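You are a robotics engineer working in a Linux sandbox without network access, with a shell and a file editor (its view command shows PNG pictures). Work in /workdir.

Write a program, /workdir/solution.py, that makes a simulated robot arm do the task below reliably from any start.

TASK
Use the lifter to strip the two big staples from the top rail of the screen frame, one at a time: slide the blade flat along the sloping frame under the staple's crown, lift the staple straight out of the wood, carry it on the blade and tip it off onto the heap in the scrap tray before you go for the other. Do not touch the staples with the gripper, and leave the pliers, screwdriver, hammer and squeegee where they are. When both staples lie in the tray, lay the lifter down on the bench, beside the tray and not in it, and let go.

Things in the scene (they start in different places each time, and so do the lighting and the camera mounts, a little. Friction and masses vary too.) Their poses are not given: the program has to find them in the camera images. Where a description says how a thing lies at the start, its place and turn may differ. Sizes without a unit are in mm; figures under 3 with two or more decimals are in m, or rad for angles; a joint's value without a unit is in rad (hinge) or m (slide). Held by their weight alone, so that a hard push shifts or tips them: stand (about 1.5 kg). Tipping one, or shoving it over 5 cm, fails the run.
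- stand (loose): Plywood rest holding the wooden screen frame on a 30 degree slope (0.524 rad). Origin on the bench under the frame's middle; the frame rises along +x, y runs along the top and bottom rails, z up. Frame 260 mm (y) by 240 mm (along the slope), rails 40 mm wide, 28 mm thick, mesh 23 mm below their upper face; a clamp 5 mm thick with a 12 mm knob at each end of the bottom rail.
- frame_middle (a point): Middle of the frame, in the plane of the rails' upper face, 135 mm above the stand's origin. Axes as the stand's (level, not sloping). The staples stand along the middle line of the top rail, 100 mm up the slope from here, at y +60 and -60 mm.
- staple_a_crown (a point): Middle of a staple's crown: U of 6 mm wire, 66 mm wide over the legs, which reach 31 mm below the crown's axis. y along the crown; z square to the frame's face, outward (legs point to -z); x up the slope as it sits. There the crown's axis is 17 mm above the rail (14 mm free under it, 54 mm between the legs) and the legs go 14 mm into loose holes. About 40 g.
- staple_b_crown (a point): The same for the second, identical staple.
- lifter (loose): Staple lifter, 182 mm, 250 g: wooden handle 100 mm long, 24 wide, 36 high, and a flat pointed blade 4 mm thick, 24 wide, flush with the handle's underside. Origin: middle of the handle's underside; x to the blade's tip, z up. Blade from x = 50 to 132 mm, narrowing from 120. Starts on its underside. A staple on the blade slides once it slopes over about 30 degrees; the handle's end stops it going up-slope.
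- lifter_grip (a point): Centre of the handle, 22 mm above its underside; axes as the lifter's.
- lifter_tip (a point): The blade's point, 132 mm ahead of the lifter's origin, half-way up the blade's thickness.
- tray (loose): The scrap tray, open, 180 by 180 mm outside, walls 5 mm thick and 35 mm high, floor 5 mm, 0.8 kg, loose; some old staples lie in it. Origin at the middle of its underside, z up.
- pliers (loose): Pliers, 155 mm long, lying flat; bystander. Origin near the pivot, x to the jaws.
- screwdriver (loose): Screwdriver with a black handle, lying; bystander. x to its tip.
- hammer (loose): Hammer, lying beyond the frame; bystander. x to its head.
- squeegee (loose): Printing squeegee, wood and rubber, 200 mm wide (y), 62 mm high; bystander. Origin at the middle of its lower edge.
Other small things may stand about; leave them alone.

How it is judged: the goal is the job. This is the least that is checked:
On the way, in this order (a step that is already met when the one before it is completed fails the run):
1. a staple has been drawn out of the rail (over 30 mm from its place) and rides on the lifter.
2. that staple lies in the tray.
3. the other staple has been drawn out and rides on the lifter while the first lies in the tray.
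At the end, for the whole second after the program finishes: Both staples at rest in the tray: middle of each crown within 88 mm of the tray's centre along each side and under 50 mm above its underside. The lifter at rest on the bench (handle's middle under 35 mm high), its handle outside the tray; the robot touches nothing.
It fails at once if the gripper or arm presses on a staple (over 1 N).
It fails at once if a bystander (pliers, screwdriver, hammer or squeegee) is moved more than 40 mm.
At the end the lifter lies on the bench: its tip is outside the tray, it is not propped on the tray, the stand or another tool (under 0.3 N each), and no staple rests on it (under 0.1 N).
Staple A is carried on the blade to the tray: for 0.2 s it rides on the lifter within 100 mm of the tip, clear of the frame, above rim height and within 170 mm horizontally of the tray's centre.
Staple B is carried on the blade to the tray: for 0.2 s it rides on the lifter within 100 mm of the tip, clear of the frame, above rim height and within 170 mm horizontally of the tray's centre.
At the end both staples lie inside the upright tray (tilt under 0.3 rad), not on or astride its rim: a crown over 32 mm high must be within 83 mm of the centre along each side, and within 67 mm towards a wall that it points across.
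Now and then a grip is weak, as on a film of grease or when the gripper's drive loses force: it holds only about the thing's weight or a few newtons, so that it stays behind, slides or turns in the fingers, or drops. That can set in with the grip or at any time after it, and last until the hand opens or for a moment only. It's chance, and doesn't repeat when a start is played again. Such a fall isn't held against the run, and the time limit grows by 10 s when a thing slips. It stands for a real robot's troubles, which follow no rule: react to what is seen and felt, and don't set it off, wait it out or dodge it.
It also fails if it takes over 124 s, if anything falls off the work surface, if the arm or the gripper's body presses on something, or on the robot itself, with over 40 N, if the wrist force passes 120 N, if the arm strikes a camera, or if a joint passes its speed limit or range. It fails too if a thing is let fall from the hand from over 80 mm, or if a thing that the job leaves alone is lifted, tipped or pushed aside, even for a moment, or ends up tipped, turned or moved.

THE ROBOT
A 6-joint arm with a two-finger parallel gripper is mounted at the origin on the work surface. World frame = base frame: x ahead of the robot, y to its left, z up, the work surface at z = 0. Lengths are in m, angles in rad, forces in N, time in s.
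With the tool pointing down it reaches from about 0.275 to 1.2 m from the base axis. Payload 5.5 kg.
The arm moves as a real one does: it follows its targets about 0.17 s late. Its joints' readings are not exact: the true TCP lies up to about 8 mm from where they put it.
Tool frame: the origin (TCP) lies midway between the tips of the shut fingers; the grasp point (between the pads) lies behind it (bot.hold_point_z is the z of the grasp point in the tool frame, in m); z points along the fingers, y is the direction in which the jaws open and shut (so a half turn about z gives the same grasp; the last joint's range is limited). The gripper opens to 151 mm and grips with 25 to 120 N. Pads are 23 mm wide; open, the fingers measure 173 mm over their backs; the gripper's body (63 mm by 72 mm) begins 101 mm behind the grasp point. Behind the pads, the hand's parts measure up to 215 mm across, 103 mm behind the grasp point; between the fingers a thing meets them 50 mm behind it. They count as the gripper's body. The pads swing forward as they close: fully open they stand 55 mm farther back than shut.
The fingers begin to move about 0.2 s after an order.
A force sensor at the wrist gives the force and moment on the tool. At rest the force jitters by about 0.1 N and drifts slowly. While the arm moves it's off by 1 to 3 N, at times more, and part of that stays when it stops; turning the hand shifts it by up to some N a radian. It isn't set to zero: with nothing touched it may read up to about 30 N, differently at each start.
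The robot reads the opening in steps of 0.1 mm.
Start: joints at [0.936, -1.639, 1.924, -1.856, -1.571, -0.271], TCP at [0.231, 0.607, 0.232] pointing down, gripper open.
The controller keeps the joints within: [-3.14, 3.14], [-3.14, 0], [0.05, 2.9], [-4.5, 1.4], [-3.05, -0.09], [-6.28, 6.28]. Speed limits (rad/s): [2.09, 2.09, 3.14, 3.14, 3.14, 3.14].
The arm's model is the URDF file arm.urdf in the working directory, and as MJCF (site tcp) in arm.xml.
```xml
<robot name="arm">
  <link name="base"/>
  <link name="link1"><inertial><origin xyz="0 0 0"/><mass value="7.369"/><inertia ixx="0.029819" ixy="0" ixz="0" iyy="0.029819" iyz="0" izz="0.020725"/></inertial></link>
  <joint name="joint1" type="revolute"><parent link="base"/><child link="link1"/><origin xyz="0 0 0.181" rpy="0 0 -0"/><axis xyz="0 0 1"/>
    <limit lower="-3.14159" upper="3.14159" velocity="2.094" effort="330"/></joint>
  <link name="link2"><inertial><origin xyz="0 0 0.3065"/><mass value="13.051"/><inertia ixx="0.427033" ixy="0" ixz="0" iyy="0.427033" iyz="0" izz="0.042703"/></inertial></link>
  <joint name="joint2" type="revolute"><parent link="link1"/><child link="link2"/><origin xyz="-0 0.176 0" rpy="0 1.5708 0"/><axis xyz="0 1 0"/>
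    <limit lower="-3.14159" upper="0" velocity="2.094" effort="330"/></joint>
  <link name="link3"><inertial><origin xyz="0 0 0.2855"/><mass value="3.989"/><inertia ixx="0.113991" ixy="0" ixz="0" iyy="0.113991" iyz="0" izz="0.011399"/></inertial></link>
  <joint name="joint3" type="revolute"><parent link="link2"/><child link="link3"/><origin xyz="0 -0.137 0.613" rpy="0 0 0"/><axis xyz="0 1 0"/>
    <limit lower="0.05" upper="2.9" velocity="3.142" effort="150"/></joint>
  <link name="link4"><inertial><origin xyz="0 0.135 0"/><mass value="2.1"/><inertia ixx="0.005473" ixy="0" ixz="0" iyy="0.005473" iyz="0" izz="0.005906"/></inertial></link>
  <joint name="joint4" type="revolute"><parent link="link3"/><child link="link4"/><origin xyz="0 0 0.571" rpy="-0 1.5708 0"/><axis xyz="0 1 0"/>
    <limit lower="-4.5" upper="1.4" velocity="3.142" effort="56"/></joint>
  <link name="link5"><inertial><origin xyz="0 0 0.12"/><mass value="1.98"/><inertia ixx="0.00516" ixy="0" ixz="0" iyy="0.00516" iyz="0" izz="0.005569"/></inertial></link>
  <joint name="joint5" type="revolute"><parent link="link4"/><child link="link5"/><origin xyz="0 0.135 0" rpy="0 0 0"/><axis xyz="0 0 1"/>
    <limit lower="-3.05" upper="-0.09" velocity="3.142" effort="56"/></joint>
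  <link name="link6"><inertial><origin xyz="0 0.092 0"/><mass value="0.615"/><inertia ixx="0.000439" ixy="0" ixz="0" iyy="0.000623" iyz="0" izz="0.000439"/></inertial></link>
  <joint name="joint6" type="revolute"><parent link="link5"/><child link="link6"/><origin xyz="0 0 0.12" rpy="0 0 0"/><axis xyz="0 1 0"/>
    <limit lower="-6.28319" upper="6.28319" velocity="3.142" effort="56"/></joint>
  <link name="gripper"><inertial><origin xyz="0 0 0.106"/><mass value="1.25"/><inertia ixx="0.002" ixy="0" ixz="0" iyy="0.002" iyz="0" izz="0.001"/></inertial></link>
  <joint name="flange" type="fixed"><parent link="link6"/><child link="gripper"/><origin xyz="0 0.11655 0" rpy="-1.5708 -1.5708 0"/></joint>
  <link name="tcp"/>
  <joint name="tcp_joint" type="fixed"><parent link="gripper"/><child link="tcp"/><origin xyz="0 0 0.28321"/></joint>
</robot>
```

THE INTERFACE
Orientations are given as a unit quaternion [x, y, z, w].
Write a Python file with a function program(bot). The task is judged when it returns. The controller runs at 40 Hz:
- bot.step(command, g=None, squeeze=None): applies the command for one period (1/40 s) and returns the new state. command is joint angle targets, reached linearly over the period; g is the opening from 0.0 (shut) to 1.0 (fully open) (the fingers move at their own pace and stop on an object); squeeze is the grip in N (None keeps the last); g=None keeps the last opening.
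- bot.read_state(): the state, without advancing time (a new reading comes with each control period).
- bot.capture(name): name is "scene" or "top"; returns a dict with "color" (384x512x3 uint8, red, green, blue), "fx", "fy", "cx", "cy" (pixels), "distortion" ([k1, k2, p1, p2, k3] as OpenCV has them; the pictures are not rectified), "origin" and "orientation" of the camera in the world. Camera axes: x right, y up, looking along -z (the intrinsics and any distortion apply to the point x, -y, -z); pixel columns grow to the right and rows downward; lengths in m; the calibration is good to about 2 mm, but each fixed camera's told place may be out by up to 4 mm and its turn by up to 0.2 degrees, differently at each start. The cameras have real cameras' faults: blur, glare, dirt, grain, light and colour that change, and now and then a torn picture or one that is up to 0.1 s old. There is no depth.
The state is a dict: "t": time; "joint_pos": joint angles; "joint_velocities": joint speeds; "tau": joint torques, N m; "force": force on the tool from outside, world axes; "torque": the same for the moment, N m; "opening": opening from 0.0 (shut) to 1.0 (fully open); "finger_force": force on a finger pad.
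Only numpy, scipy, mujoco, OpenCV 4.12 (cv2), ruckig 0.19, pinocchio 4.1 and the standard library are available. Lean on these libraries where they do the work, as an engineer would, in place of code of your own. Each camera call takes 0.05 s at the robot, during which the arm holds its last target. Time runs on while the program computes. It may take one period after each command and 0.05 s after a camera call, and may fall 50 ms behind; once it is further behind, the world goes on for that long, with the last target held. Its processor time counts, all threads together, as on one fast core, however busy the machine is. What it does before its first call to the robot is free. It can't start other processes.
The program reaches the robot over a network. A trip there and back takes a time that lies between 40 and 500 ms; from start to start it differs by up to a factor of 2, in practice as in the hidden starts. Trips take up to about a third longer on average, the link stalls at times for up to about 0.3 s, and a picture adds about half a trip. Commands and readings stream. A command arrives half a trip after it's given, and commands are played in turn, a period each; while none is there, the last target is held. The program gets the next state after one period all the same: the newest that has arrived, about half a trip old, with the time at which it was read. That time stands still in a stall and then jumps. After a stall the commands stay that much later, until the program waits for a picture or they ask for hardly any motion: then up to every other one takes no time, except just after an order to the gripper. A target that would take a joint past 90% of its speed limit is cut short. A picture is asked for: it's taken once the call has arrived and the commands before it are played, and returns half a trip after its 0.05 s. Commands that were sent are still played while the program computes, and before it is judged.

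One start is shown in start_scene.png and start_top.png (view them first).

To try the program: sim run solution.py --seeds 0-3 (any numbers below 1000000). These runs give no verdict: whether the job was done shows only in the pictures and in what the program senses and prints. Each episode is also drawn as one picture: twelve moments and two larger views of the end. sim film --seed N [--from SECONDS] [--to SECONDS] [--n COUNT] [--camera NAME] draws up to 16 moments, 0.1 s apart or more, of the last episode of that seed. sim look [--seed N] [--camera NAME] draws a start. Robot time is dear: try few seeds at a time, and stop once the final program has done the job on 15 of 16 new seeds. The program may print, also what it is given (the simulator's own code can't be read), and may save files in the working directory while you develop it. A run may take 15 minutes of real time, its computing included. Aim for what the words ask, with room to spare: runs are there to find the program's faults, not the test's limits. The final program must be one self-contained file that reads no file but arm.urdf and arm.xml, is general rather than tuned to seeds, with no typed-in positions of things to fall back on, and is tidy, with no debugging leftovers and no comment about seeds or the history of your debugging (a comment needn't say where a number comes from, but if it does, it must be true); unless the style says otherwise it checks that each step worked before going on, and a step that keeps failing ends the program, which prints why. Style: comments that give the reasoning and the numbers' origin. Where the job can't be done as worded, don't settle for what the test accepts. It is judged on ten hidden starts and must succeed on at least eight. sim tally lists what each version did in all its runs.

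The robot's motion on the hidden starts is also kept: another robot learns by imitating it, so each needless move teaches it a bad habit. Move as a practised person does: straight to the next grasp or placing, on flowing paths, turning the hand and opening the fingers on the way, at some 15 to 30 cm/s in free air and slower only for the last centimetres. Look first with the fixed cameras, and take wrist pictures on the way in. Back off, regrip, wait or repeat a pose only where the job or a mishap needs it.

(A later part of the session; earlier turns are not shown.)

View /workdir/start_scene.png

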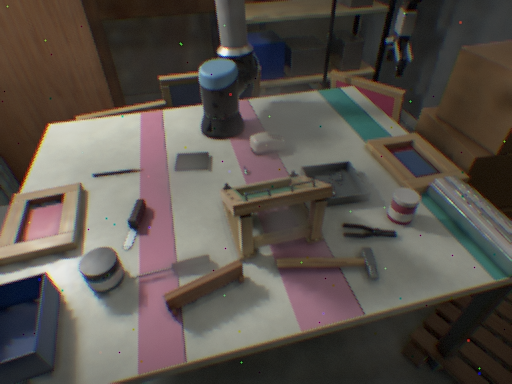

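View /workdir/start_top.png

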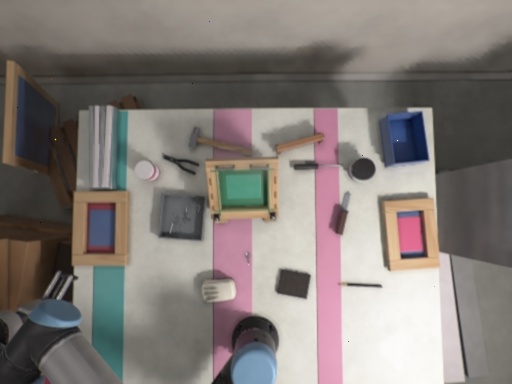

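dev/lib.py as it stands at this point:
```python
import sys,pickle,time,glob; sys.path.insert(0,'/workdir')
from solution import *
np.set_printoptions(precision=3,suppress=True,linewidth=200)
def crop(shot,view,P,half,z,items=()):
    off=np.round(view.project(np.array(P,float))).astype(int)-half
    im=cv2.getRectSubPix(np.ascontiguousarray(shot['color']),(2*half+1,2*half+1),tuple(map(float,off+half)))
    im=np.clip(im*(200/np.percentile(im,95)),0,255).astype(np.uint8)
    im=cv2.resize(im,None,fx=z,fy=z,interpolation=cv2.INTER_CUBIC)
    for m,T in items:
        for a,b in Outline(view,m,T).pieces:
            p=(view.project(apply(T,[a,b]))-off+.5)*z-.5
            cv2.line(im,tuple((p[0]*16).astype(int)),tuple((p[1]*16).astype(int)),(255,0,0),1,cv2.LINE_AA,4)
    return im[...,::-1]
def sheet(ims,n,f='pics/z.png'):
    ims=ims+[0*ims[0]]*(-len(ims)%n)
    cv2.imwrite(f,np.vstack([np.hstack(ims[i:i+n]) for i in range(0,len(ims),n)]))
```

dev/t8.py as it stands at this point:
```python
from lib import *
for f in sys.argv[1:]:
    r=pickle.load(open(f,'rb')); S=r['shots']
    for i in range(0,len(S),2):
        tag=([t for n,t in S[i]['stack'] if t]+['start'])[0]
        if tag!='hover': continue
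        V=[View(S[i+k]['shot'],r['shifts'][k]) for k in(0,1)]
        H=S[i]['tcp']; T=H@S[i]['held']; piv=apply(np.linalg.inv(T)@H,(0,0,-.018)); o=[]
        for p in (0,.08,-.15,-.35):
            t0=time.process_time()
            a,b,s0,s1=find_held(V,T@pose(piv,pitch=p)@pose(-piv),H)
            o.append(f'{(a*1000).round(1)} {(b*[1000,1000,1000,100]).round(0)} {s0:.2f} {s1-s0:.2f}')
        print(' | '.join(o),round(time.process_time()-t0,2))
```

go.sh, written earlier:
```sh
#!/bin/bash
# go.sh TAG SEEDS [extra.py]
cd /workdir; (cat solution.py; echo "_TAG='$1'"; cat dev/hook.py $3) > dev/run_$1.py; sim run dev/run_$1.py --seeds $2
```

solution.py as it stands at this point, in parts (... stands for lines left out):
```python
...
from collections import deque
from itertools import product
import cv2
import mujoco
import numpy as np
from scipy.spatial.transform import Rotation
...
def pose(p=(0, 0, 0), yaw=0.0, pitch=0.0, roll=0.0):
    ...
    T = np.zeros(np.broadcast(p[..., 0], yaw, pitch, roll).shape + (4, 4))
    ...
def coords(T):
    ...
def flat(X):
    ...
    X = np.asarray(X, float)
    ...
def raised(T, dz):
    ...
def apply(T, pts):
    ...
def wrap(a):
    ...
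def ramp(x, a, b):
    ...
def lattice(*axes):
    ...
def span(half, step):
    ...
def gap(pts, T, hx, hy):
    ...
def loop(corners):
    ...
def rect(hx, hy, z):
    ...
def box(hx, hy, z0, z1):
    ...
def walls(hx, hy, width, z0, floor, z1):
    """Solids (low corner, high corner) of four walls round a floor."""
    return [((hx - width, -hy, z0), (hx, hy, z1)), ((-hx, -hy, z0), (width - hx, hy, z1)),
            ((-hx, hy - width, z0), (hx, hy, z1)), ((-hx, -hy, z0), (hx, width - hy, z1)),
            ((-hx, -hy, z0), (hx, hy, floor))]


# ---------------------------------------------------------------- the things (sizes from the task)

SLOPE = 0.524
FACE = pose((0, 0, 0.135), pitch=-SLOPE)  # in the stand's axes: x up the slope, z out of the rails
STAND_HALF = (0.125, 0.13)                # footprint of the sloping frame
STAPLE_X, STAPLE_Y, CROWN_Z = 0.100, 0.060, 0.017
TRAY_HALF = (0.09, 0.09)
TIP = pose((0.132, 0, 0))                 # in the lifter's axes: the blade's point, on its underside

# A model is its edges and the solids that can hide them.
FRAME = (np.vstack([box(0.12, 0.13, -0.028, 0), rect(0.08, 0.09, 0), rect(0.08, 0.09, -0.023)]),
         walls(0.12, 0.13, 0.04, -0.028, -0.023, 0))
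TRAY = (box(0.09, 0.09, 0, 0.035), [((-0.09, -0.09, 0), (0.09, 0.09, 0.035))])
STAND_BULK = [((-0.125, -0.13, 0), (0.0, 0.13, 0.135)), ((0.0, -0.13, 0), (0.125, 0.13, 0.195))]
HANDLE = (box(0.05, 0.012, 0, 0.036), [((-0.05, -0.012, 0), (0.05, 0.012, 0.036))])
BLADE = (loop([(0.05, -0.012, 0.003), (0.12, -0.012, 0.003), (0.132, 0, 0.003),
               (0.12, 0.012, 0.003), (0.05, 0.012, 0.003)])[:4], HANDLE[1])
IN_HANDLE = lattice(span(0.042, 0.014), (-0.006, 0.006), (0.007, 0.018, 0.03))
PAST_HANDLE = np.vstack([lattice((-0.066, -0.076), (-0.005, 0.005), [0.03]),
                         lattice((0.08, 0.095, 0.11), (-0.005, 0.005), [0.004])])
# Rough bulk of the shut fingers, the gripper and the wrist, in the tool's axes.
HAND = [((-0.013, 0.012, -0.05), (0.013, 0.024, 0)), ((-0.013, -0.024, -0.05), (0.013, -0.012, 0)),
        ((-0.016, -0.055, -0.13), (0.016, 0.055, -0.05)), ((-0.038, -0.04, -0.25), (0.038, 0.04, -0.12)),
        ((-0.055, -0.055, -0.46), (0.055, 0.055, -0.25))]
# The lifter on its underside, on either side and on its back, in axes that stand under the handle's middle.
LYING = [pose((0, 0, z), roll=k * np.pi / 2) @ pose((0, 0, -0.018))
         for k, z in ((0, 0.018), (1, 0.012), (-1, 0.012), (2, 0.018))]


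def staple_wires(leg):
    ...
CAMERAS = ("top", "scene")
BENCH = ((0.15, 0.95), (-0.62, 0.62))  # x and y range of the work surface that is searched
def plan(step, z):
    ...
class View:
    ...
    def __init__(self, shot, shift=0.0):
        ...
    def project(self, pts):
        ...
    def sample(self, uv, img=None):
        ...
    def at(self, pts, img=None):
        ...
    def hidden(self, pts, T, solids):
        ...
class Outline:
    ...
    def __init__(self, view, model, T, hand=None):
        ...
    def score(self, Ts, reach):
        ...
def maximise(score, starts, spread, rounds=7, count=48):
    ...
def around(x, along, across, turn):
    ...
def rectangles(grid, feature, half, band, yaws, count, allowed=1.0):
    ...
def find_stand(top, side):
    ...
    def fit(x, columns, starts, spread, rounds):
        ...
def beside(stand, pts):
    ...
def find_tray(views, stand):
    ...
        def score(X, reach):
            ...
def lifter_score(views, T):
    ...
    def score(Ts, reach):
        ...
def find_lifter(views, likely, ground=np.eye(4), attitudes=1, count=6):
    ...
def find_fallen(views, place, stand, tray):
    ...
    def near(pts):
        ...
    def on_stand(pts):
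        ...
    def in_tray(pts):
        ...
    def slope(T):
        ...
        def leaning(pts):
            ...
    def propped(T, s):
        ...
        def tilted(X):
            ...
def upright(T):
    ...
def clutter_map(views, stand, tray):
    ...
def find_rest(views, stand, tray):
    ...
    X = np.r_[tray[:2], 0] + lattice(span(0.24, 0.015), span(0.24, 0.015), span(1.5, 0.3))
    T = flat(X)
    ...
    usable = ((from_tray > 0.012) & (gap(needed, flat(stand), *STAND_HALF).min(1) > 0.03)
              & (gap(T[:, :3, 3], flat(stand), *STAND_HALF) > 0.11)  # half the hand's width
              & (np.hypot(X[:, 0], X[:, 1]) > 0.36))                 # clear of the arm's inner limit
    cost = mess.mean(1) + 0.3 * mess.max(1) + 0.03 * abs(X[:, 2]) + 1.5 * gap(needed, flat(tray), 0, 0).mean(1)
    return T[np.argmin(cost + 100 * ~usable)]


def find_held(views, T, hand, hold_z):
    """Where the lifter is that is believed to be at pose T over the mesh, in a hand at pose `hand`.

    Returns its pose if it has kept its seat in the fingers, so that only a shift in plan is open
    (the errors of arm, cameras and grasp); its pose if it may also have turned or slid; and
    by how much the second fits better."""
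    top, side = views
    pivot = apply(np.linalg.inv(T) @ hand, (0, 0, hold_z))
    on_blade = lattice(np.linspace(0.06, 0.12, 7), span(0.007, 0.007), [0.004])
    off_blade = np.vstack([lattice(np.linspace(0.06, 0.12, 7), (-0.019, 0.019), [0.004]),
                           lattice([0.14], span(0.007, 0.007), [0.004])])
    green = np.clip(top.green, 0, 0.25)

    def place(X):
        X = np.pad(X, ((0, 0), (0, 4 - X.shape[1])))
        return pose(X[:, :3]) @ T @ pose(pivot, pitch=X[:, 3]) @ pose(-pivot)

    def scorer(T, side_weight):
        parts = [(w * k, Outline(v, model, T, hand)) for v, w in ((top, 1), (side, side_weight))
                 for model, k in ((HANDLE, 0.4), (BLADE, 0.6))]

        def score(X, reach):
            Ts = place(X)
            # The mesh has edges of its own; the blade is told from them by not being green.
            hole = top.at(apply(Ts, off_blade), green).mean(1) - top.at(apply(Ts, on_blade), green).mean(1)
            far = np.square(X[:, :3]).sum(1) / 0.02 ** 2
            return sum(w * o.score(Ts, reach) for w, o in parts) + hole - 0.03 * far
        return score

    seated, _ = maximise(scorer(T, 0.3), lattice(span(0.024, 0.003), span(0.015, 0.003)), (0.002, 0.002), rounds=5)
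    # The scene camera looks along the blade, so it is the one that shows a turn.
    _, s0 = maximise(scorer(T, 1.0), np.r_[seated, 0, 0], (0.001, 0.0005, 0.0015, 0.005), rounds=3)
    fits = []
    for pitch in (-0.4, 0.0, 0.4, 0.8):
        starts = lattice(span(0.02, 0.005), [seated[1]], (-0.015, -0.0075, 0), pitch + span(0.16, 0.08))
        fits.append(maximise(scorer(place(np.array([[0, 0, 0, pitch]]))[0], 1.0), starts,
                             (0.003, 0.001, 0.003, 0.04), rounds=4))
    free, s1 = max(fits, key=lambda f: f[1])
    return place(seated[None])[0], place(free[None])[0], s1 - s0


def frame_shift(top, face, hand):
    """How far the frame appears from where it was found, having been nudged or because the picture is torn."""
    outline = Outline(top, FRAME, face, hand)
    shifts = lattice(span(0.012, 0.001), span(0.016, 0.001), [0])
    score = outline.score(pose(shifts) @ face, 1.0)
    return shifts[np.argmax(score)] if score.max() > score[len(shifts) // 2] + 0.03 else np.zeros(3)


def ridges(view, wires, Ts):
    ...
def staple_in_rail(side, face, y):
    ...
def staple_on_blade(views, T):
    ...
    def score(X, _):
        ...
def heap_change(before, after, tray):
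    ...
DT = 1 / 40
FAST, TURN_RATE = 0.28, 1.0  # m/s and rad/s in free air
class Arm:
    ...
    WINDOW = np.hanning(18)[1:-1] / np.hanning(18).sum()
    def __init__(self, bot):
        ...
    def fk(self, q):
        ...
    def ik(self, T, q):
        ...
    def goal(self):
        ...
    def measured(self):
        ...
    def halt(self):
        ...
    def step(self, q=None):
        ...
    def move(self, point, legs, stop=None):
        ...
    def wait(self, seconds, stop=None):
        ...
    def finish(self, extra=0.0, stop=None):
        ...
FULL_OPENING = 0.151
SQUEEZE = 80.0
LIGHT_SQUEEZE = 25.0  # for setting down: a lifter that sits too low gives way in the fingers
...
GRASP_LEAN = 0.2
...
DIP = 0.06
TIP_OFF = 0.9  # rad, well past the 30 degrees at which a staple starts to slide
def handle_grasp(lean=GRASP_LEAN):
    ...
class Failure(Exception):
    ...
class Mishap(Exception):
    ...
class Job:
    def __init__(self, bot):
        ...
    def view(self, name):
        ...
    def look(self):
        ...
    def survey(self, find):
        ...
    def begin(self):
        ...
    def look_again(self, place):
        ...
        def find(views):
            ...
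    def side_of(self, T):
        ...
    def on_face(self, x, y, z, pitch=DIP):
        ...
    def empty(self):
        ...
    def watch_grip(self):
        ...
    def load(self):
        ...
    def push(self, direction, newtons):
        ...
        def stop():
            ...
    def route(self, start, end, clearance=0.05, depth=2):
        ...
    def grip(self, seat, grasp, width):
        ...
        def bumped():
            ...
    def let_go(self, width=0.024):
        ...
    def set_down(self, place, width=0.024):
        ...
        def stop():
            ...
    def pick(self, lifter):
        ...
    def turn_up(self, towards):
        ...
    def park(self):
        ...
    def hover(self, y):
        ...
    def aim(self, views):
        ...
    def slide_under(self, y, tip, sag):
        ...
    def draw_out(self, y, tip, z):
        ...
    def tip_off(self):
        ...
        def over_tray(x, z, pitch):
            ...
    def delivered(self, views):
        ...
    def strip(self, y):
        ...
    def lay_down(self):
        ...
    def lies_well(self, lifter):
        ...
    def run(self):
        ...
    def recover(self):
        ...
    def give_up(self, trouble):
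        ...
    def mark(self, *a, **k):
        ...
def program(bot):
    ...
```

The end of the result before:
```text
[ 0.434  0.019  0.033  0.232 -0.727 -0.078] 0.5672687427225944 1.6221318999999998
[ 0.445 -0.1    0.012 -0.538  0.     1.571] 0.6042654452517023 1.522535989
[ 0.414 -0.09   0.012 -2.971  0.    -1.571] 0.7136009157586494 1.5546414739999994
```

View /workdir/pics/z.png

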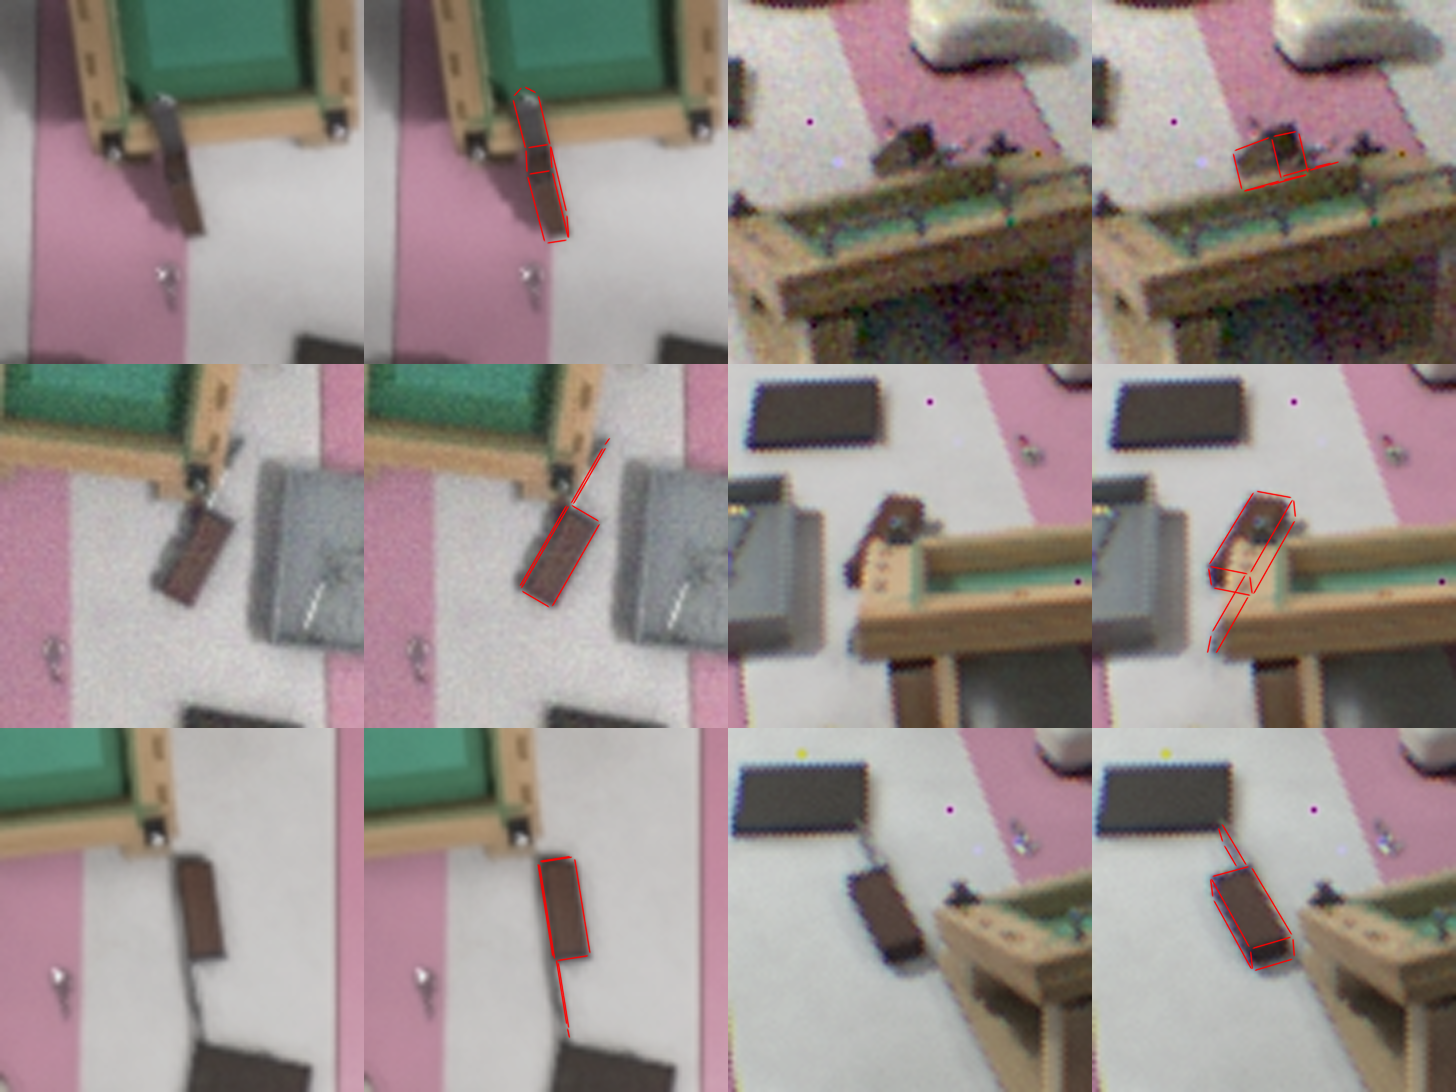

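```bash
cd /workdir; cat >> dev/mis.py <<'E'
_pick = Job.pick
def _pk(self, lifter):
    _pick(self, lifter)
    p = _PLAN.get(int(_rec['shots'][0]['shot']['origin'][0] * 1e6))
    if p and p[0] == 'belief' and not _st.get('done'):
        _st['done'] = 1; c = np.array([0.013, 0, 0.03]); self.held = self.held @ pose(c + (0, 0, p[2]), pitch=p[1]) @ pose(-c); print('STAGED', p)
Job.pick = _pk
E
cat > dev/plan.txt <<'E'
{509514:('belief',-0.25,0), 523189:('belief',0,0.012), 520321:('slide_under',1,0,0.165,14), 495193:('lay_down',1,25,0.165,12,'grease'), 501249:('tip_off',1,85,0.165,12,'grease')}
E
dev/go.sh m 12-16 dev/mis.py
```

```text
seed 12: ran (59.98 s, 3.22 s of it while the program computed)
  peaks (forces smoothed over 0.04 s; joint_speed as a share of its limit): {'wrist_N': 20.61, 'joint_speed': 0.47}
  printed:
    0.0 survey q=[0.5552 0.6047 0.6238] L=[ 0.4699 -0.3061  0.      0.1491  0.      0.    ] stand=[ 0.5491 -0.0125 -0.2512] tray=[0.4166 0.3544 0.3778]
    STAGED ('belief', -0.25, 0)
    10.1 aim d=[-0.0009 -0.002 ] gain=-0.017 sag=-0.0095 shift=[0. 0. 0.]
    12.7 touch h=0.0048
    15.2 lifted left=0.2516
    21.4 heap change=0.003100000089034438
    21.4 aim d=[-0.0051  0.0046] gain=-0.0077 sag=-0.0034 shift=[0.003 0.009 0.   ]
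    23.8 touch h=0.0106
    23.8 s: the blade met the frame too soon
    31.4 survey q=[0.5445 0.5838 0.6123] L=[ 0.4692 -0.3019  0.      0.1223  0.      0.    ] stand=[ 0.5935 -0.0158 -0.3598] tray=[0.413  0.3591 0.3876]
    40.9 aim d=[-0.0025  0.    ] gain=0.0327 sag=0.006 shift=[0. 0. 0.]
    45.0 touch h=0.0003
    47.5 lifted left=0.1357
    54.4 heap change=0.05559999868273735
    The rail is stripped and the lifter laid down, but not every staple was seen to arrive in the tray.
    peaks [(7.4, 18), (13.2, 13), (13.2, 13), (13.2, 13), (14.2, 10), (14.9, 10), (24.2, 13), (24.2, 13), (27.8, 12), (29.0, 9), (38.5, 18), (45.4, 9)]
    /workdir/data/m_509514.pkl
seed 13: stopped at 14.28 s: the force at the wrist passed 120 N (14.28 s, 0.85 s of it while the program computed)
  peaks (forces smoothed over 0.04 s; joint_speed as a share of its limit): {'wrist_N': 125.51, 'joint_speed': 0.28}
  printed:
    0.0 survey q=[0.5264 0.6713 0.657 ] L=[0.4525 0.2898 0.     0.0055 0.     0.    ] stand=[ 0.6232 -0.0195 -0.1281] tray=[ 0.4294 -0.286  -0.1006]
    STAGED ('belief', 0, 0.012)
    7.1 aim d=[0.002  0.0029] gain=0.0065 sag=0.0062 shift=[0. 0. 0.]
    9.2 touch h=0.0074
    9.2 s: the blade met the frame too soon
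    peaks [(4.7, 41), (9.8, 10)]
    /workdir/data/m_523189.pkl
seed 14: ran (36.37 s, 5.11 s of it while the program computed)
  peaks (forces smoothed over 0.04 s; joint_speed as a share of its limit): {'wrist_N': 19.33, 'joint_speed': 0.64}
  printed:
    0.0 survey q=[0.5192 0.6442 0.5818] L=[ 0.4434 -0.3733  0.      0.0966  0.      0.    ] stand=[ 0.5792 -0.0105  0.1158] tray=[ 0.4849  0.3225 -0.0128]
    9.8 aim d=[-0.0073  0.0001] gain=-0.001 sag=-0.002 shift=[0. 0. 0.]
    STAGED ('slide_under', 1, 0, 0.165, 14) 9.8083
    11.6 s: the grip went weak
    16.0 survey q=[0.5121 0.6563 0.5674] L=[ 0.434   0.0194  0.0331  0.2266 -0.73   -0.0746] stand=[ 0.579  -0.0104  0.117 ] tray=[ 0.4843  0.3226 -0.0142]
    23.7 s: a lifter that was not flat on the bench is not seated well enough to work with
    31.6 survey q=[0.4835 0.6227 0.6206] L=[ 0.4496 -0.3667  0.036   0.1244  0.      3.1416] stand=[ 0.5793 -0.0099  0.1185] tray=[0.4797 0.3199 0.0101]
    Stopped: the lifter lies on its back
    peaks [(7.2, 36), (23.4, 19), (29.4, 15)]
    /workdir/data/m_520321.pkl
seed 15: ran (37.93 s, 3.11 s of it while the program computed)
  peaks (forces smoothed over 0.04 s; joint_speed as a share of its limit): {'wrist_N': 20.95, 'joint_speed': 0.46}
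  printed:
    0.0 survey q=[0.5195 0.6511 0.6481] L=[ 0.4598 -0.3296  0.     -0.1604  0.      0.    ] stand=[0.5746 0.061  0.1349] tray=[ 0.4939  0.3477 -0.1375]
    9.5 aim d=[-0.0035 -0.0015] gain=0.0102 sag=-0.0026 shift=[0. 0. 0.]
    12.6 touch h=0.0005
    15.1 lifted left=0.049
    21.0 heap change=0.048900000751018524
    21.0 aim d=[-0.0041  0.0012] gain=0.0005 sag=-0.0015 shift=[0. 0. 0.]
    23.9 touch h=0.0005
    26.4 lifted left=0.3481
    STAGED ('lay_down', 1, 25, 0.165, 12, 'grease') 31.05
    32.0 s: the lifter left the fingers
    33.4 survey q=[0.5341 0.6332 0.6635] L=[0.3027 0.4188 0.     2.5375 0.     0.    ] stand=[0.5746 0.061  0.1337] tray=[ 0.4942  0.3479 -0.1409]
    The rail is stripped and the lifter laid down, but not every staple was seen to arrive in the tray.
    peaks [(6.8, 19)]
    /workdir/data/m_495193.pkl
seed 16: ran (91.22 s, 13.92 s of it while the program computed)
  peaks (forces smoothed over 0.04 s; joint_speed as a share of its limit): {'wrist_N': 115.68, 'joint_speed': 0.43}
  printed:
    0.0 survey q=[0.5394 0.5885 0.6506] L=[0.4616 0.2954 0.     0.5985 0.     0.    ] stand=[ 0.5849  0.0084 -0.0249] tray=[ 0.4042 -0.3652 -0.3276]
    7.2 aim d=[-0.0023  0.0002] gain=0.0047 sag=-0.0027 shift=[0. 0. 0.]
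    9.3 touch h=0.0152
    9.3 s: the blade met the frame too soon
    17.1 survey q=[0.5375 0.588  0.656 ] L=[0.4625 0.295  0.     0.6077 0.     0.    ] stand=[ 0.5848  0.0083 -0.0247] tray=[ 0.4045 -0.365  -0.3243]
    25.9 aim d=[-0.0052  0.0005] gain=0.0353 sag=-0.0012 shift=[0. 0. 0.]
    28.9 touch h=0.0012
    31.4 lifted left=0.1
    STAGED ('tip_off', 1, 85, 0.165, 12, 'grease') 33.9667
    34.9 s: the lifter left the fingers
    36.6 survey q=[0.5053 0.4346 0.526 ] L=[ 0.2592 -0.3111  0.0519 -0.3695 -0.268   3.1416] stand=[ 0.5846  0.0081 -0.0257] tray=[ 0.4141 -0.3501  0.8293]
    36.6 survey q=[0.51   0.4444 0.5137] L=[ 0.3577 -0.346   0.027  -3.129   0.      1.5708] stand=[ 0.5846  0.0083 -0.0262] tray=[ 0.4048 -0.3503  0.9935]
    36.6 survey q=[0.5106 0.4315 0.5294] L=[ 0.3588 -0.3465  0.027  -3.1335  0.      1.5708] stand=[ 0.5846  0.0083 -0.0262] tray=[ 0.4159 -0.3504  0.7998]
    48.5 s: no firm grip on the handle
    50.4 survey q=[0.5103 0.5492 0.543 ] L=[ 0.2635 -0.3148  0.015  -0.3431 -0.2768  0.    ] stand=[ 0.5849  0.0081 -0.0267] tray=[ 0.4067 -0.3693 -0.313 ]
    56.7 s: a lifter that was not flat on the bench is not seated well enough to work with
    65.5 survey q=[0.5459 0.5932 0.6257] L=[0.4612 0.293  0.     0.6127 0.     0.    ] stand=[ 0.5847  0.0085 -0.0262] tray=[ 0.4066 -0.37   -0.314 ]
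    73.9 heap change=0.07519999891519547
    73.9 aim d=[-0.005  -0.0007] gain=0.0207 sag=-0.0021 shift=[0. 0. 0.]
    77.0 touch h=0.0012
    79.4 lifted left=0.0049
    85.9 heap change=0.08320000022649765
    Both staples are in the tray and the lifter lies beside it.
    peaks [(4.9, 31), (23.5, 36), (48.5, 126), (56.4, 31), (71.8, 31)]
    /workdir/data/m_501249.pkl
seed 12 drawn, picture: /workdir/pics/film_41_12.png
seed 13 drawn, picture: /workdir/pics/film_41_13.png
seed 14 drawn, picture: /workdir/pics/film_41_14.png
seed 15 drawn, picture: /workdir/pics/film_41_15.png
seed 16 drawn, picture: /workdir/pics/film_41_16.png
5 run
```

```bash
cd /workdir; python - <<'E'
import sys; sys.path.insert(0,'dev')
from lib import *
def show(f,a,b,k=1):
    r=pickle.load(open(f,'rb')); print(f)
    for l in r['log'][::k]:
        if a<l['t']<b: print(round(l['t'],2),round(l['finger_force'],1),round(l['opening']*151,1),(l['force']-r['log'][0]['force']).round(1), np.abs(l['joint_velocities']).max().round(3))
show('data/m_501249.pkl',8.3,9.9)
show('data/m_523189.pkl',13.2,15,3)
ims=[]
for f,idx in (('data/m_509514.pkl',2),('data/m_523189.pkl',2),('data/m_520321.pkl',-2)):
    r=pickle.load(open(f,'rb')); S=r['shots']
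    for k in (0,1):
        s=S[idx+k]; v=View(s['shot'],r['shifts'][k]); T=s['tcp']@s['held'] if idx>0 else r['home']
        ims+=[crop(s['shot'],v,apply(T,[.06,0,0]),35,6,it) for it in ([],[(HANDLE,T),(BLADE,T)])]
sheet(ims,4)
E
```

View /workdir/pics/z.png

```text
data/m_501249.pkl
8.32 80.7 20.8 [-0.3  0.1 -3.2] 0.001
8.34 80.7 20.8 [-0.3 -0.  -3.2] 0.001
8.35 80.7 20.8 [-0.3  0.  -3.3] 0.0
8.37 80.7 20.8 [-0.3 -0.  -3.2] 0.001
8.39 80.7 20.8 [-0.4 -0.1 -3.2] 0.001
8.42 80.7 20.8 [-0.4  0.  -3.2] 0.001
8.44 80.7 20.8 [-0.3 -0.1 -3.2] 0.001
8.47 80.7 20.8 [-0.3 -0.  -3.2] 0.0
8.52 80.7 20.8 [-0.3 -0.  -3.2] 0.001
8.54 80.7 20.8 [-0.3  0.  -3.1] 0.0
8.57 80.7 20.8 [-0.4 -0.  -3.2] 0.001
8.59 80.7 20.8 [-0.4  0.  -3.1] 0.001
8.62 80.7 20.8 [-0.3  0.  -3.1] 0.001
8.63 80.7 20.8 [-0.4  0.1 -3.2] 0.002
8.66 80.7 20.8 [-0.5  0.1 -3.1] 0.005
8.68 80.7 20.8 [-0.5  0.1 -3.3] 0.007
8.72 80.7 20.8 [-0.3  0.1 -3.2] 0.009
8.74 80.7 20.8 [-0.4  0.2 -3.1] 0.014
8.77 80.7 20.8 [-0.5  0.1 -3.1] 0.023
8.78 80.7 20.8 [-0.5  0.3 -3.2] 0.03
8.81 80.7 20.8 [-0.6  0.4 -3.2] 0.044
8.82 80.7 20.8 [-0.5  0.3 -3.1] 0.053
8.82 80.7 20.8 [-0.5  0.3 -3.1] 0.053
8.82 80.7 20.8 [-0.5  0.3 -3.1] 0.053
8.82 80.7 20.8 [-0.5  0.3 -3.1] 0.053
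8.82 80.7 20.8 [-0.5  0.3 -3.1] 0.053
8.82 80.7 20.8 [-0.5  0.3 -3.1] 0.053
8.97 80.7 20.8 [-0.6  0.1 -3.5] 0.14
9.03 80.7 20.8 [-0.3  0.8 -3.1] 0.156
9.05 80.7 20.8 [-0.2  0.7 -3.3] 0.162
9.07 80.7 20.8 [ 0.2  0.7 -3.7] 0.161
9.09 80.7 20.8 [ 0.6  0.4 -3.3] 0.143
9.12 80.7 20.8 [ 0.5  0.  -3.3] 0.12
9.13 80.7 20.8 [ 0.1 -0.1 -3. ] 0.104
9.16 80.7 20.8 [ 0.4 -0.4 -2.9] 0.082
9.18 80.7 20.8 [-0.4  0.  -3.2] 0.067
9.21 80.7 20.8 [-0.7  0.4 -3.1] 0.071
9.23 80.7 20.8 [-1.1  0.7 -3.4] 0.084
9.27 80.7 20.8 [-0.8  0.3 -3.2] 0.103
9.29 80.7 20.8 [-0.5  0.3 -3.3] 0.115
9.32 80.7 20.8 [-0.6  0.1 -2.9] 0.123
9.33 80.7 20.8 [-0.7  0.1 -2.8] 0.126
9.36 80.7 20.8 [-0.5  0.1 -2.9] 0.127
9.38 80.7 20.8 [-0.5  0.1 -3.7] 0.127
9.4 80.7 20.8 [-0.6 -0.2 -3.6] 0.124
9.41 80.7 20.8 [-0.5  0.2 -3.4] 0.122
9.43 80.7 20.8 [-0.4  0.3 -3.3] 0.118
9.46 80.7 20.8 [-0.1 -0.  -3.3] 0.111
9.51 80.7 20.8 [-0.2 -0.2 -3.3] 0.098
9.53 80.7 20.8 [-0.3  0.1 -3.3] 0.092
9.54 80.7 20.8 [-0.3  0.1 -3.3] 0.09
9.56 80.7 20.8 [-0.3  0.1 -3.1] 0.088
9.58 80.7 20.8 [-0.4  0.1 -3.1] 0.083
9.61 80.7 20.8 [-0.3  0.  -3.3] 0.079
9.68 80.7 20.8 [-0.4  0.1 -3.3] 0.068
9.68 80.7 20.8 [-0.5  0.1 -3.2] 0.067
9.71 80.7 20.8 [-0.5  0.4 -3.3] 0.062
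9.73 80.7 20.8 [-0.6  0.2 -3.3] 0.056
9.75 80.7 20.8 [-0.3  0.  -3.3] 0.052
9.78 80.7 20.8 [-0.1  0.1 -3.1] 0.047
9.8 80.7 20.8 [-0.1  0.2 -3.2] 0.041
9.83 80.7 20.8 [-0.2 -0.  -3.2] 0.032
9.86 80.7 20.8 [-0.2  0.  -3.4] 0.023
9.88 80.7 20.8 [-0.3 -0.  -3.1] 0.018
data/m_523189.pkl
13.24 81.6 20.7 [ 0.8  0.1 -2.5] 0.039
13.32 81.6 20.7 [ 0.7  0.2 -2.5] 0.05
13.4 81.6 20.7 [ 0.7  0.2 -2.7] 0.055
13.47 81.6 20.7 [ 0.4  0.3 -2.8] 0.06
13.51 81.6 20.7 [ 0.5  0.2 -2.5] 0.061
13.51 81.6 20.7 [ 0.5  0.2 -2.5] 0.061
13.51 81.6 20.7 [ 0.5  0.2 -2.5] 0.061
13.78 81.6 20.7 [ 0.9  0.5 -3. ] 0.035
13.85 81.6 20.7 [ 0.9  0.5 -3. ] 0.019
13.91 81.6 20.7 [ 0.5  0.5 -2.6] 0.016
13.97 81.6 20.7 [ 0.6  0.5 -2.3] 0.035
14.08 81.6 20.7 [ 0.4  0.4 -2.4] 0.054
14.16 82.7 20.8 [0.6 0.4 2.8] 0.062
```

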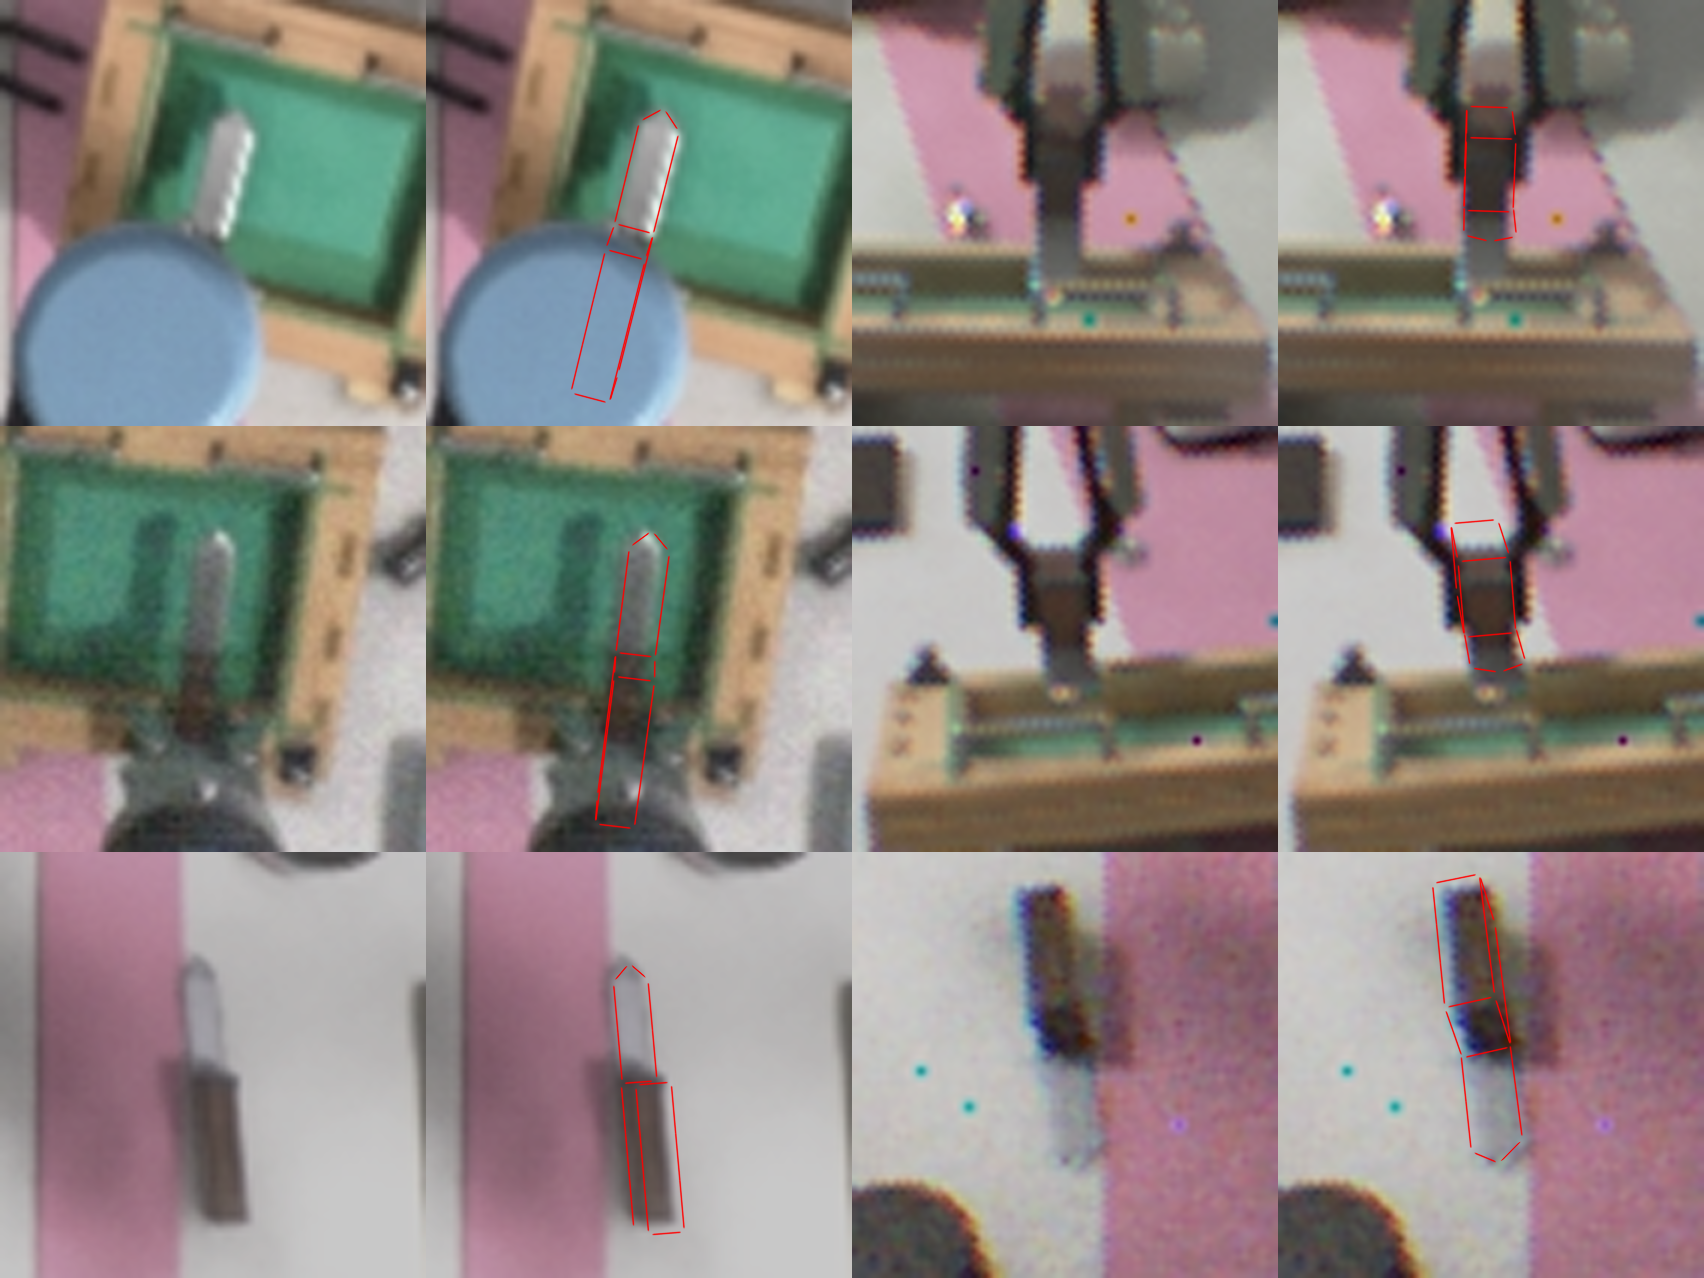

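```bash
cd /workdir; cat > dev/t10.py <<'E'
from lib import *
ims=[]
def fgmap(v,ref):
    d=cv2.GaussianBlur(np.log(v.img+.05)-np.log(ref.img+.05),(0,0),.6)
    lum=d.mean(-1); hue=np.linalg.norm(d-lum[...,None],axis=-1)
    return np.clip(np.hypot(lum/.6,hue/.16),0,1)
for f in ['data/m_509514.pkl','data/m_523189.pkl']+sorted(glob.glob('data/[abc]_*'))[:14]:
    r=pickle.load(open(f,'rb')); S=r['shots']; ref=View(S[1]['shot'],r['shifts'][1])
    h=[s for s in S if s['name']=='scene' and 'hover' in str(s['stack'])]
    if not h: continue
    s=h[0]; v=View(s['shot'],r['shifts'][1]); T=s['tcp']@s['held']; P=apply(T,[.06,0,0])
    ims+=[crop(s['shot'],v,P,28,4),crop(dict(color=np.dstack([fgmap(v,ref)*255]*3).astype(np.uint8)),v,P,28,4,[(BLADE,T)])]
sheet(ims,8)
E
python dev/t10.py
```

View /workdir/pics/z.png

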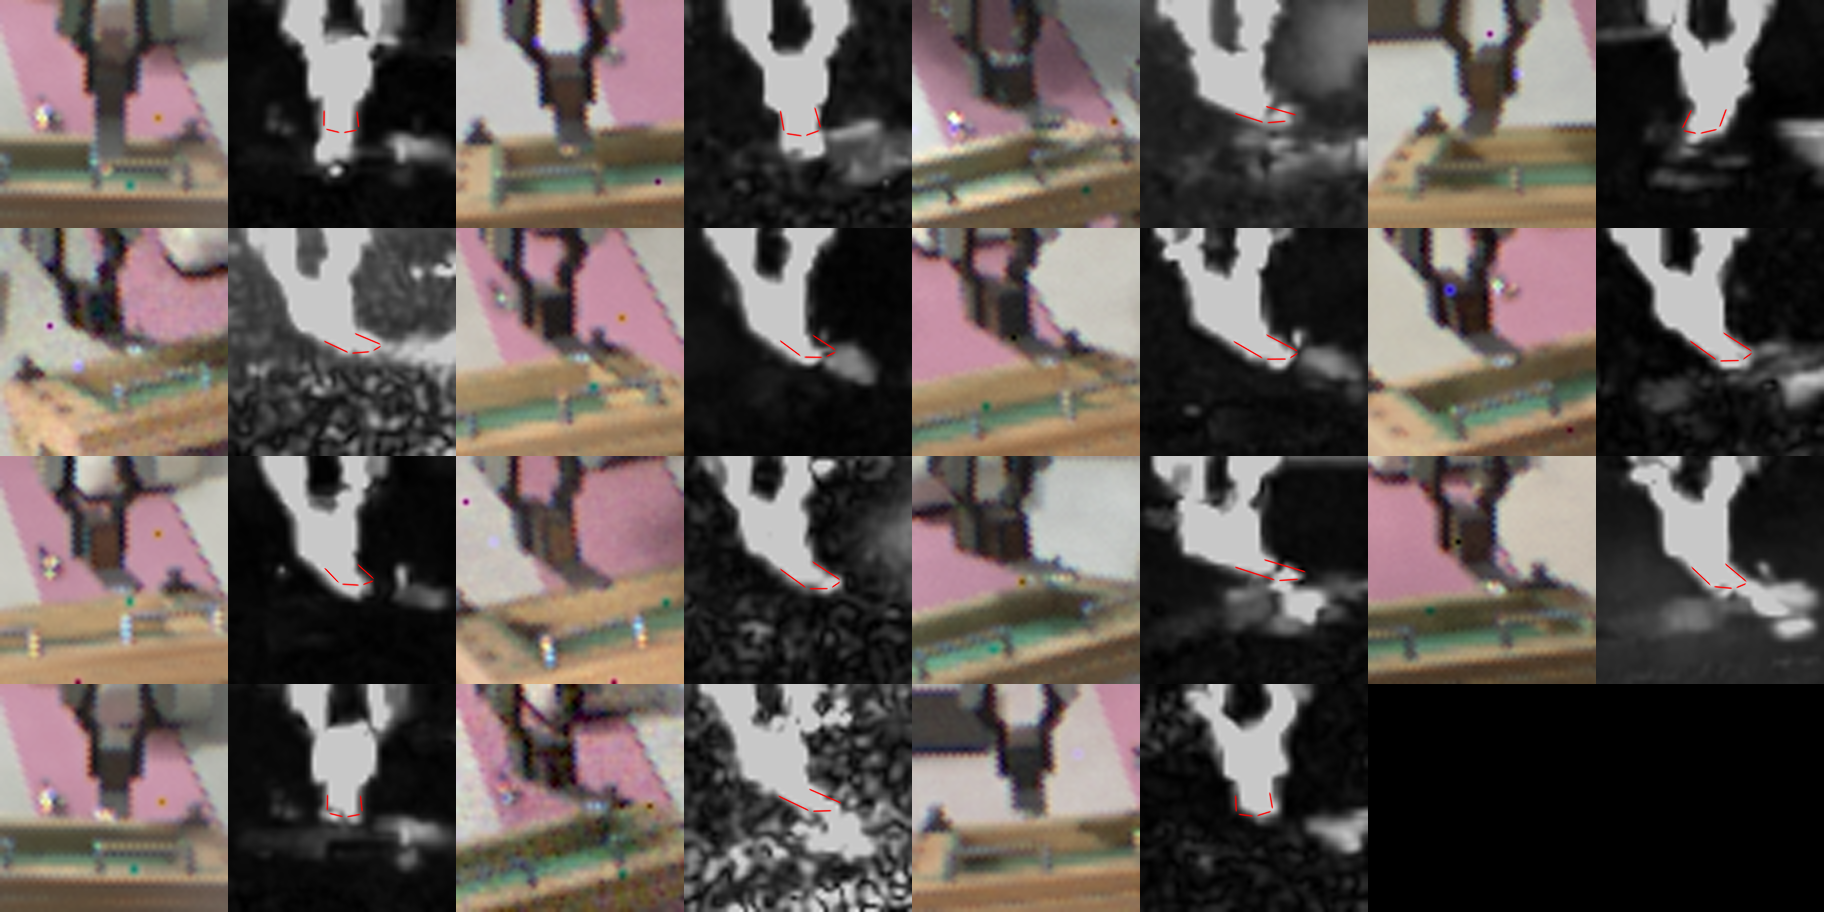

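```bash
cd /workdir; python - <<'E'
s=open('solution.py').read()
def rep(a,b,n=1):
    global s
    assert s.count(a)==n,(a,s.count(a))
    s=s.replace(a,b)
a=s.index('def find_held(');b=s.index('def frame_shift(')
s=s[:a]+'''def find_held(views, background, T, hand, hold_z):
    """Where the lifter is that is believed to be at pose T over the mesh, in a hand at pose `hand`.

    Returns its pose if it has kept its seat in the fingers, so that only a shift in plan is open
    (the errors of arm, cameras and grasp); its pose if it may also have turned or slid; and by how
    much the second fits better. `background` is the scene camera's view with the hand away."""
    top, side = views
    pivot = apply(np.linalg.inv(T) @ hand, (0, 0, hold_z))
    lengthwise, crosswise = np.linspace(0.06, 0.12, 7), span(0.007, 0.007)
    on_blade = lattice(lengthwise, crosswise, [0.004])
    round_blade = np.vstack([lattice(lengthwise, (-0.019, 0.019), [0.004]), lattice([0.14], crosswise, [0.004])])
    under_point = lattice((0.11, 0.125, 0.14), crosswise, [-0.011])
    # The frame has edges of its own. From above, the blade is told from them by not being green;
    # from the front, by what has changed, in hue more than in brightness because of the shadows.
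    green = np.clip(top.green, 0, 0.25)
    change = cv2.GaussianBlur(np.log((side.img + 0.05) / (background.img + 0.05)), (0, 0), 0.6)
    brightness = change.mean(-1, keepdims=True)
    changed = np.minimum(np.hypot(brightness[..., 0] / 0.8, np.linalg.norm(change - brightness, axis=-1) / 0.16), 1)

    def place(X):
        X = np.pad(X, ((0, 0), (0, 4 - X.shape[1])))
        return pose(X[:, :3]) @ T @ pose(pivot, pitch=X[:, 3]) @ pose(-pivot)

    def contrast(view, img, Ts, high, low):
        return view.at(apply(Ts, high), img).mean(1) - view.at(apply(Ts, low), img).mean(1)

    def scorer(T, side_weight):
        parts = [(w * k, Outline(v, model, T, hand)) for v, w in ((top, 1), (side, side_weight))
                 for model, k in ((HANDLE, 0.4), (BLADE, 0.6))]

        def score(X, reach):
            Ts = place(X)
            return (sum(w * outline.score(Ts, reach) for w, outline in parts)
                    + contrast(top, green, Ts, round_blade, on_blade)
                    + 0.4 * side_weight * contrast(side, changed, Ts, on_blade[9:], under_point)
                    - 0.03 * np.square(X[:, :3] / 0.02).sum(1))
        return score

    seated, _ = maximise(scorer(T, 0.2), lattice(span(0.024, 0.003), span(0.015, 0.003)), (0.002, 0.002), rounds=5)
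    # The scene camera looks along the blade, so it is the one that shows a turn. Its 2 mm of doubt
    # in height are granted to the seated pose as well.
    plain = scorer(T, 1.0)(np.r_[seated, 0, 0] + lattice([0], [0], span(0.002, 0.001), [0]), 0.85).max()
    fits = []
    for pitch in (-0.4, 0.0, 0.4, 0.8):
        starts = lattice(span(0.02, 0.005), [seated[1]], (-0.015, -0.0075, 0), pitch + span(0.2, 0.04))
        fits.append(maximise(scorer(place(np.array([[0, 0, 0, pitch]]))[0], 1.0), starts,
                             (0.003, 0.001, 0.003, 0.03), rounds=4))
    free, best = max(fits, key=lambda f: f[1])
    return place(seated[None])[0], place(free[None])[0], best - plain


'''+s[b:]
rep("((-0.016, -0.055, -0.13), (0.016, 0.055, -0.05)), ((-0.038","((-0.016, 0.018, -0.13), (0.016, 0.055, -0.05)), ((-0.016, -0.055, -0.13), (0.016, -0.018, -0.05)),\n        ((-0.038")
rep("(0.038, 0.04, -0.12)),\n        ((-0.055","(0.038, 0.04, -0.12)), ((-0.055")
open('solution.py','w').write(s)
E
cat > dev/t8.py <<'E'
from lib import *
for f in sys.argv[1:]:
    r=pickle.load(open(f,'rb')); S=r['shots']; ref=View(S[1]['shot'],r['shifts'][1]); n=r['face'][:3,2]
    for i in range(len(S)-1):
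        if S[i]['name']!='top' or 'hover' not in str(S[i]['stack']): continue
        V=[View(S[i+k]['shot'],r['shifts'][k]) for k in(0,1)]
        H=S[i]['tcp']; T=H@S[i]['held']; piv=apply(np.linalg.inv(T)@H,(0,0,-.018)); o=[]
        for p,z in ((0,0),(-.08,0),(-.2,0),(0,.012),(.15,0)):
            B=T@pose(piv+(0,0,z),pitch=p)@pose(-piv)
            a,b,g=find_held(V,ref,B,H,-.018)
            if not o: o.append(str(((a-T)[:2,3]*1000).round(1)).ljust(12))
            o.append(f'{g:5.2f} {((a-b)@TIP)[:3,3]@n*1000:4.0f}')
        print(f[5:13],' | '.join(o))
E
python dev/t8.py data/m_509514.pkl data/m_523189.pkl data/[bc]_*
```

```text
m_509514 [-0.6 -1.7]  |  0.25   21 |  0.31   30 |  0.51   44 |  0.28   39 |  0.02    4
m_509514 [-5.2  4.7]  |  0.10   23 |  0.12   29 |  0.31   35 |  0.14   30 |  0.02    6
m_509514 [-3.3  0.2]  |  0.20  -17 |  0.09   -8 |  0.02    4 |  0.10   -8 |  0.29  -37
m_523189 [2.6 2.7]    |  0.21    7 |  0.37   17 |  0.25   30 |  0.34   25 |  0.06   -8
b_487210 [-2.5 -1. ]  |  0.00    1 |  0.12    6 |  0.66   27 |  0.13    5 |  0.21  -15
b_487210 [-1.2  0.6]  |  0.00    2 |  0.11    6 |  0.61   29 |  0.17    6 |  0.11  -10
b_497972 [-2.2  1.4]  |  0.06    6 |  0.35   15 |  0.48   31 |  0.49   16 |  0.26  -12
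b_497972 [ 0.9 -0.4]  |  0.05    6 |  0.25   15 |  0.49   30 |  0.44   16 |  0.17  -12
b_520869 [ 0.7 -1.6]  |  0.05    6 |  0.22   12 |  0.49   31 |  0.49   17 |  0.06   -4
b_520869 [-0.4  0.8]  |  0.04    1 |  0.17   10 |  0.34   24 |  0.20   14 |  0.15   -9
b_526877 [0.3 1.1]    |  0.01    0 |  0.15    8 |  0.57   23 |  0.34   10 |  0.12  -10
b_526877 [-1.3 -1.7]  |  0.01   -2 |  0.05    6 |  0.34   16 |  0.19    6 |  0.27  -18
c_495193 [-2.9 -1.5]  |  0.03    3 |  0.08   12 |  0.24   22 |  0.22  -70 |  0.06  -21
c_495193 [-3.2  1.7]  |  0.03    4 |  0.16   12 |  0.60   28 |  0.38   15 |  0.36  -14
c_508973 [-2.   0.3]  | -0.00   -0 |  0.05    6 |  0.41   23 |  0.12    6 |  0.05  -13
c_508973 [-1.8  1.9]  |  0.01   -0 |  0.12    8 |  0.44   23 |  0.24    9 |  0.10  -12
c_509514 [-2.9 -1.2]  |  0.00   -2 |  0.07    6 |  0.31   18 |  0.10    7 |  0.17  -18
c_509514 [-2.1  1.5]  |  0.01   -5 |  0.05    5 |  0.18   17 |  0.02    4 |  0.18  -22
c_520321 [-7.8 -0.5]  |  0.05   39 |  0.12   45 |  0.31   59 |  0.25  -50 |  0.15   24
c_520321 [-4.5  3.4]  |  0.03   -4 |  0.10   10 |  0.28   20 |  0.26    6 |  0.25  -21
c_521450 [-3.7  5.4]  |  0.03    1 |  0.09    6 |  0.45   25 |  0.15    7 |  0.17  -12
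c_521450 [-0.2  2.1]  | -0.00   -1 |  0.08    5 |  0.50   24 |  0.18    8 |  0.14  -11
c_523189 [-2.8  2.9]  |  0.03   -1 |  0.17    8 |  0.36   27 |  0.20    8 |  0.16  -11
c_523189 [-2.  -0.6]  |  0.01   -2 |  0.06    6 |  0.44   18 |  0.16   15 |  0.05  -13
c_528035 [-4.7  0.6]  |  0.07   10 |  0.33   17 |  0.41   30 |  0.41   18 |  0.01   -2
c_528035 [-3.7  3.4]  |  0.06    6 |  0.25   10 |  0.69   33 |  0.33    7 |  0.07   -4
```

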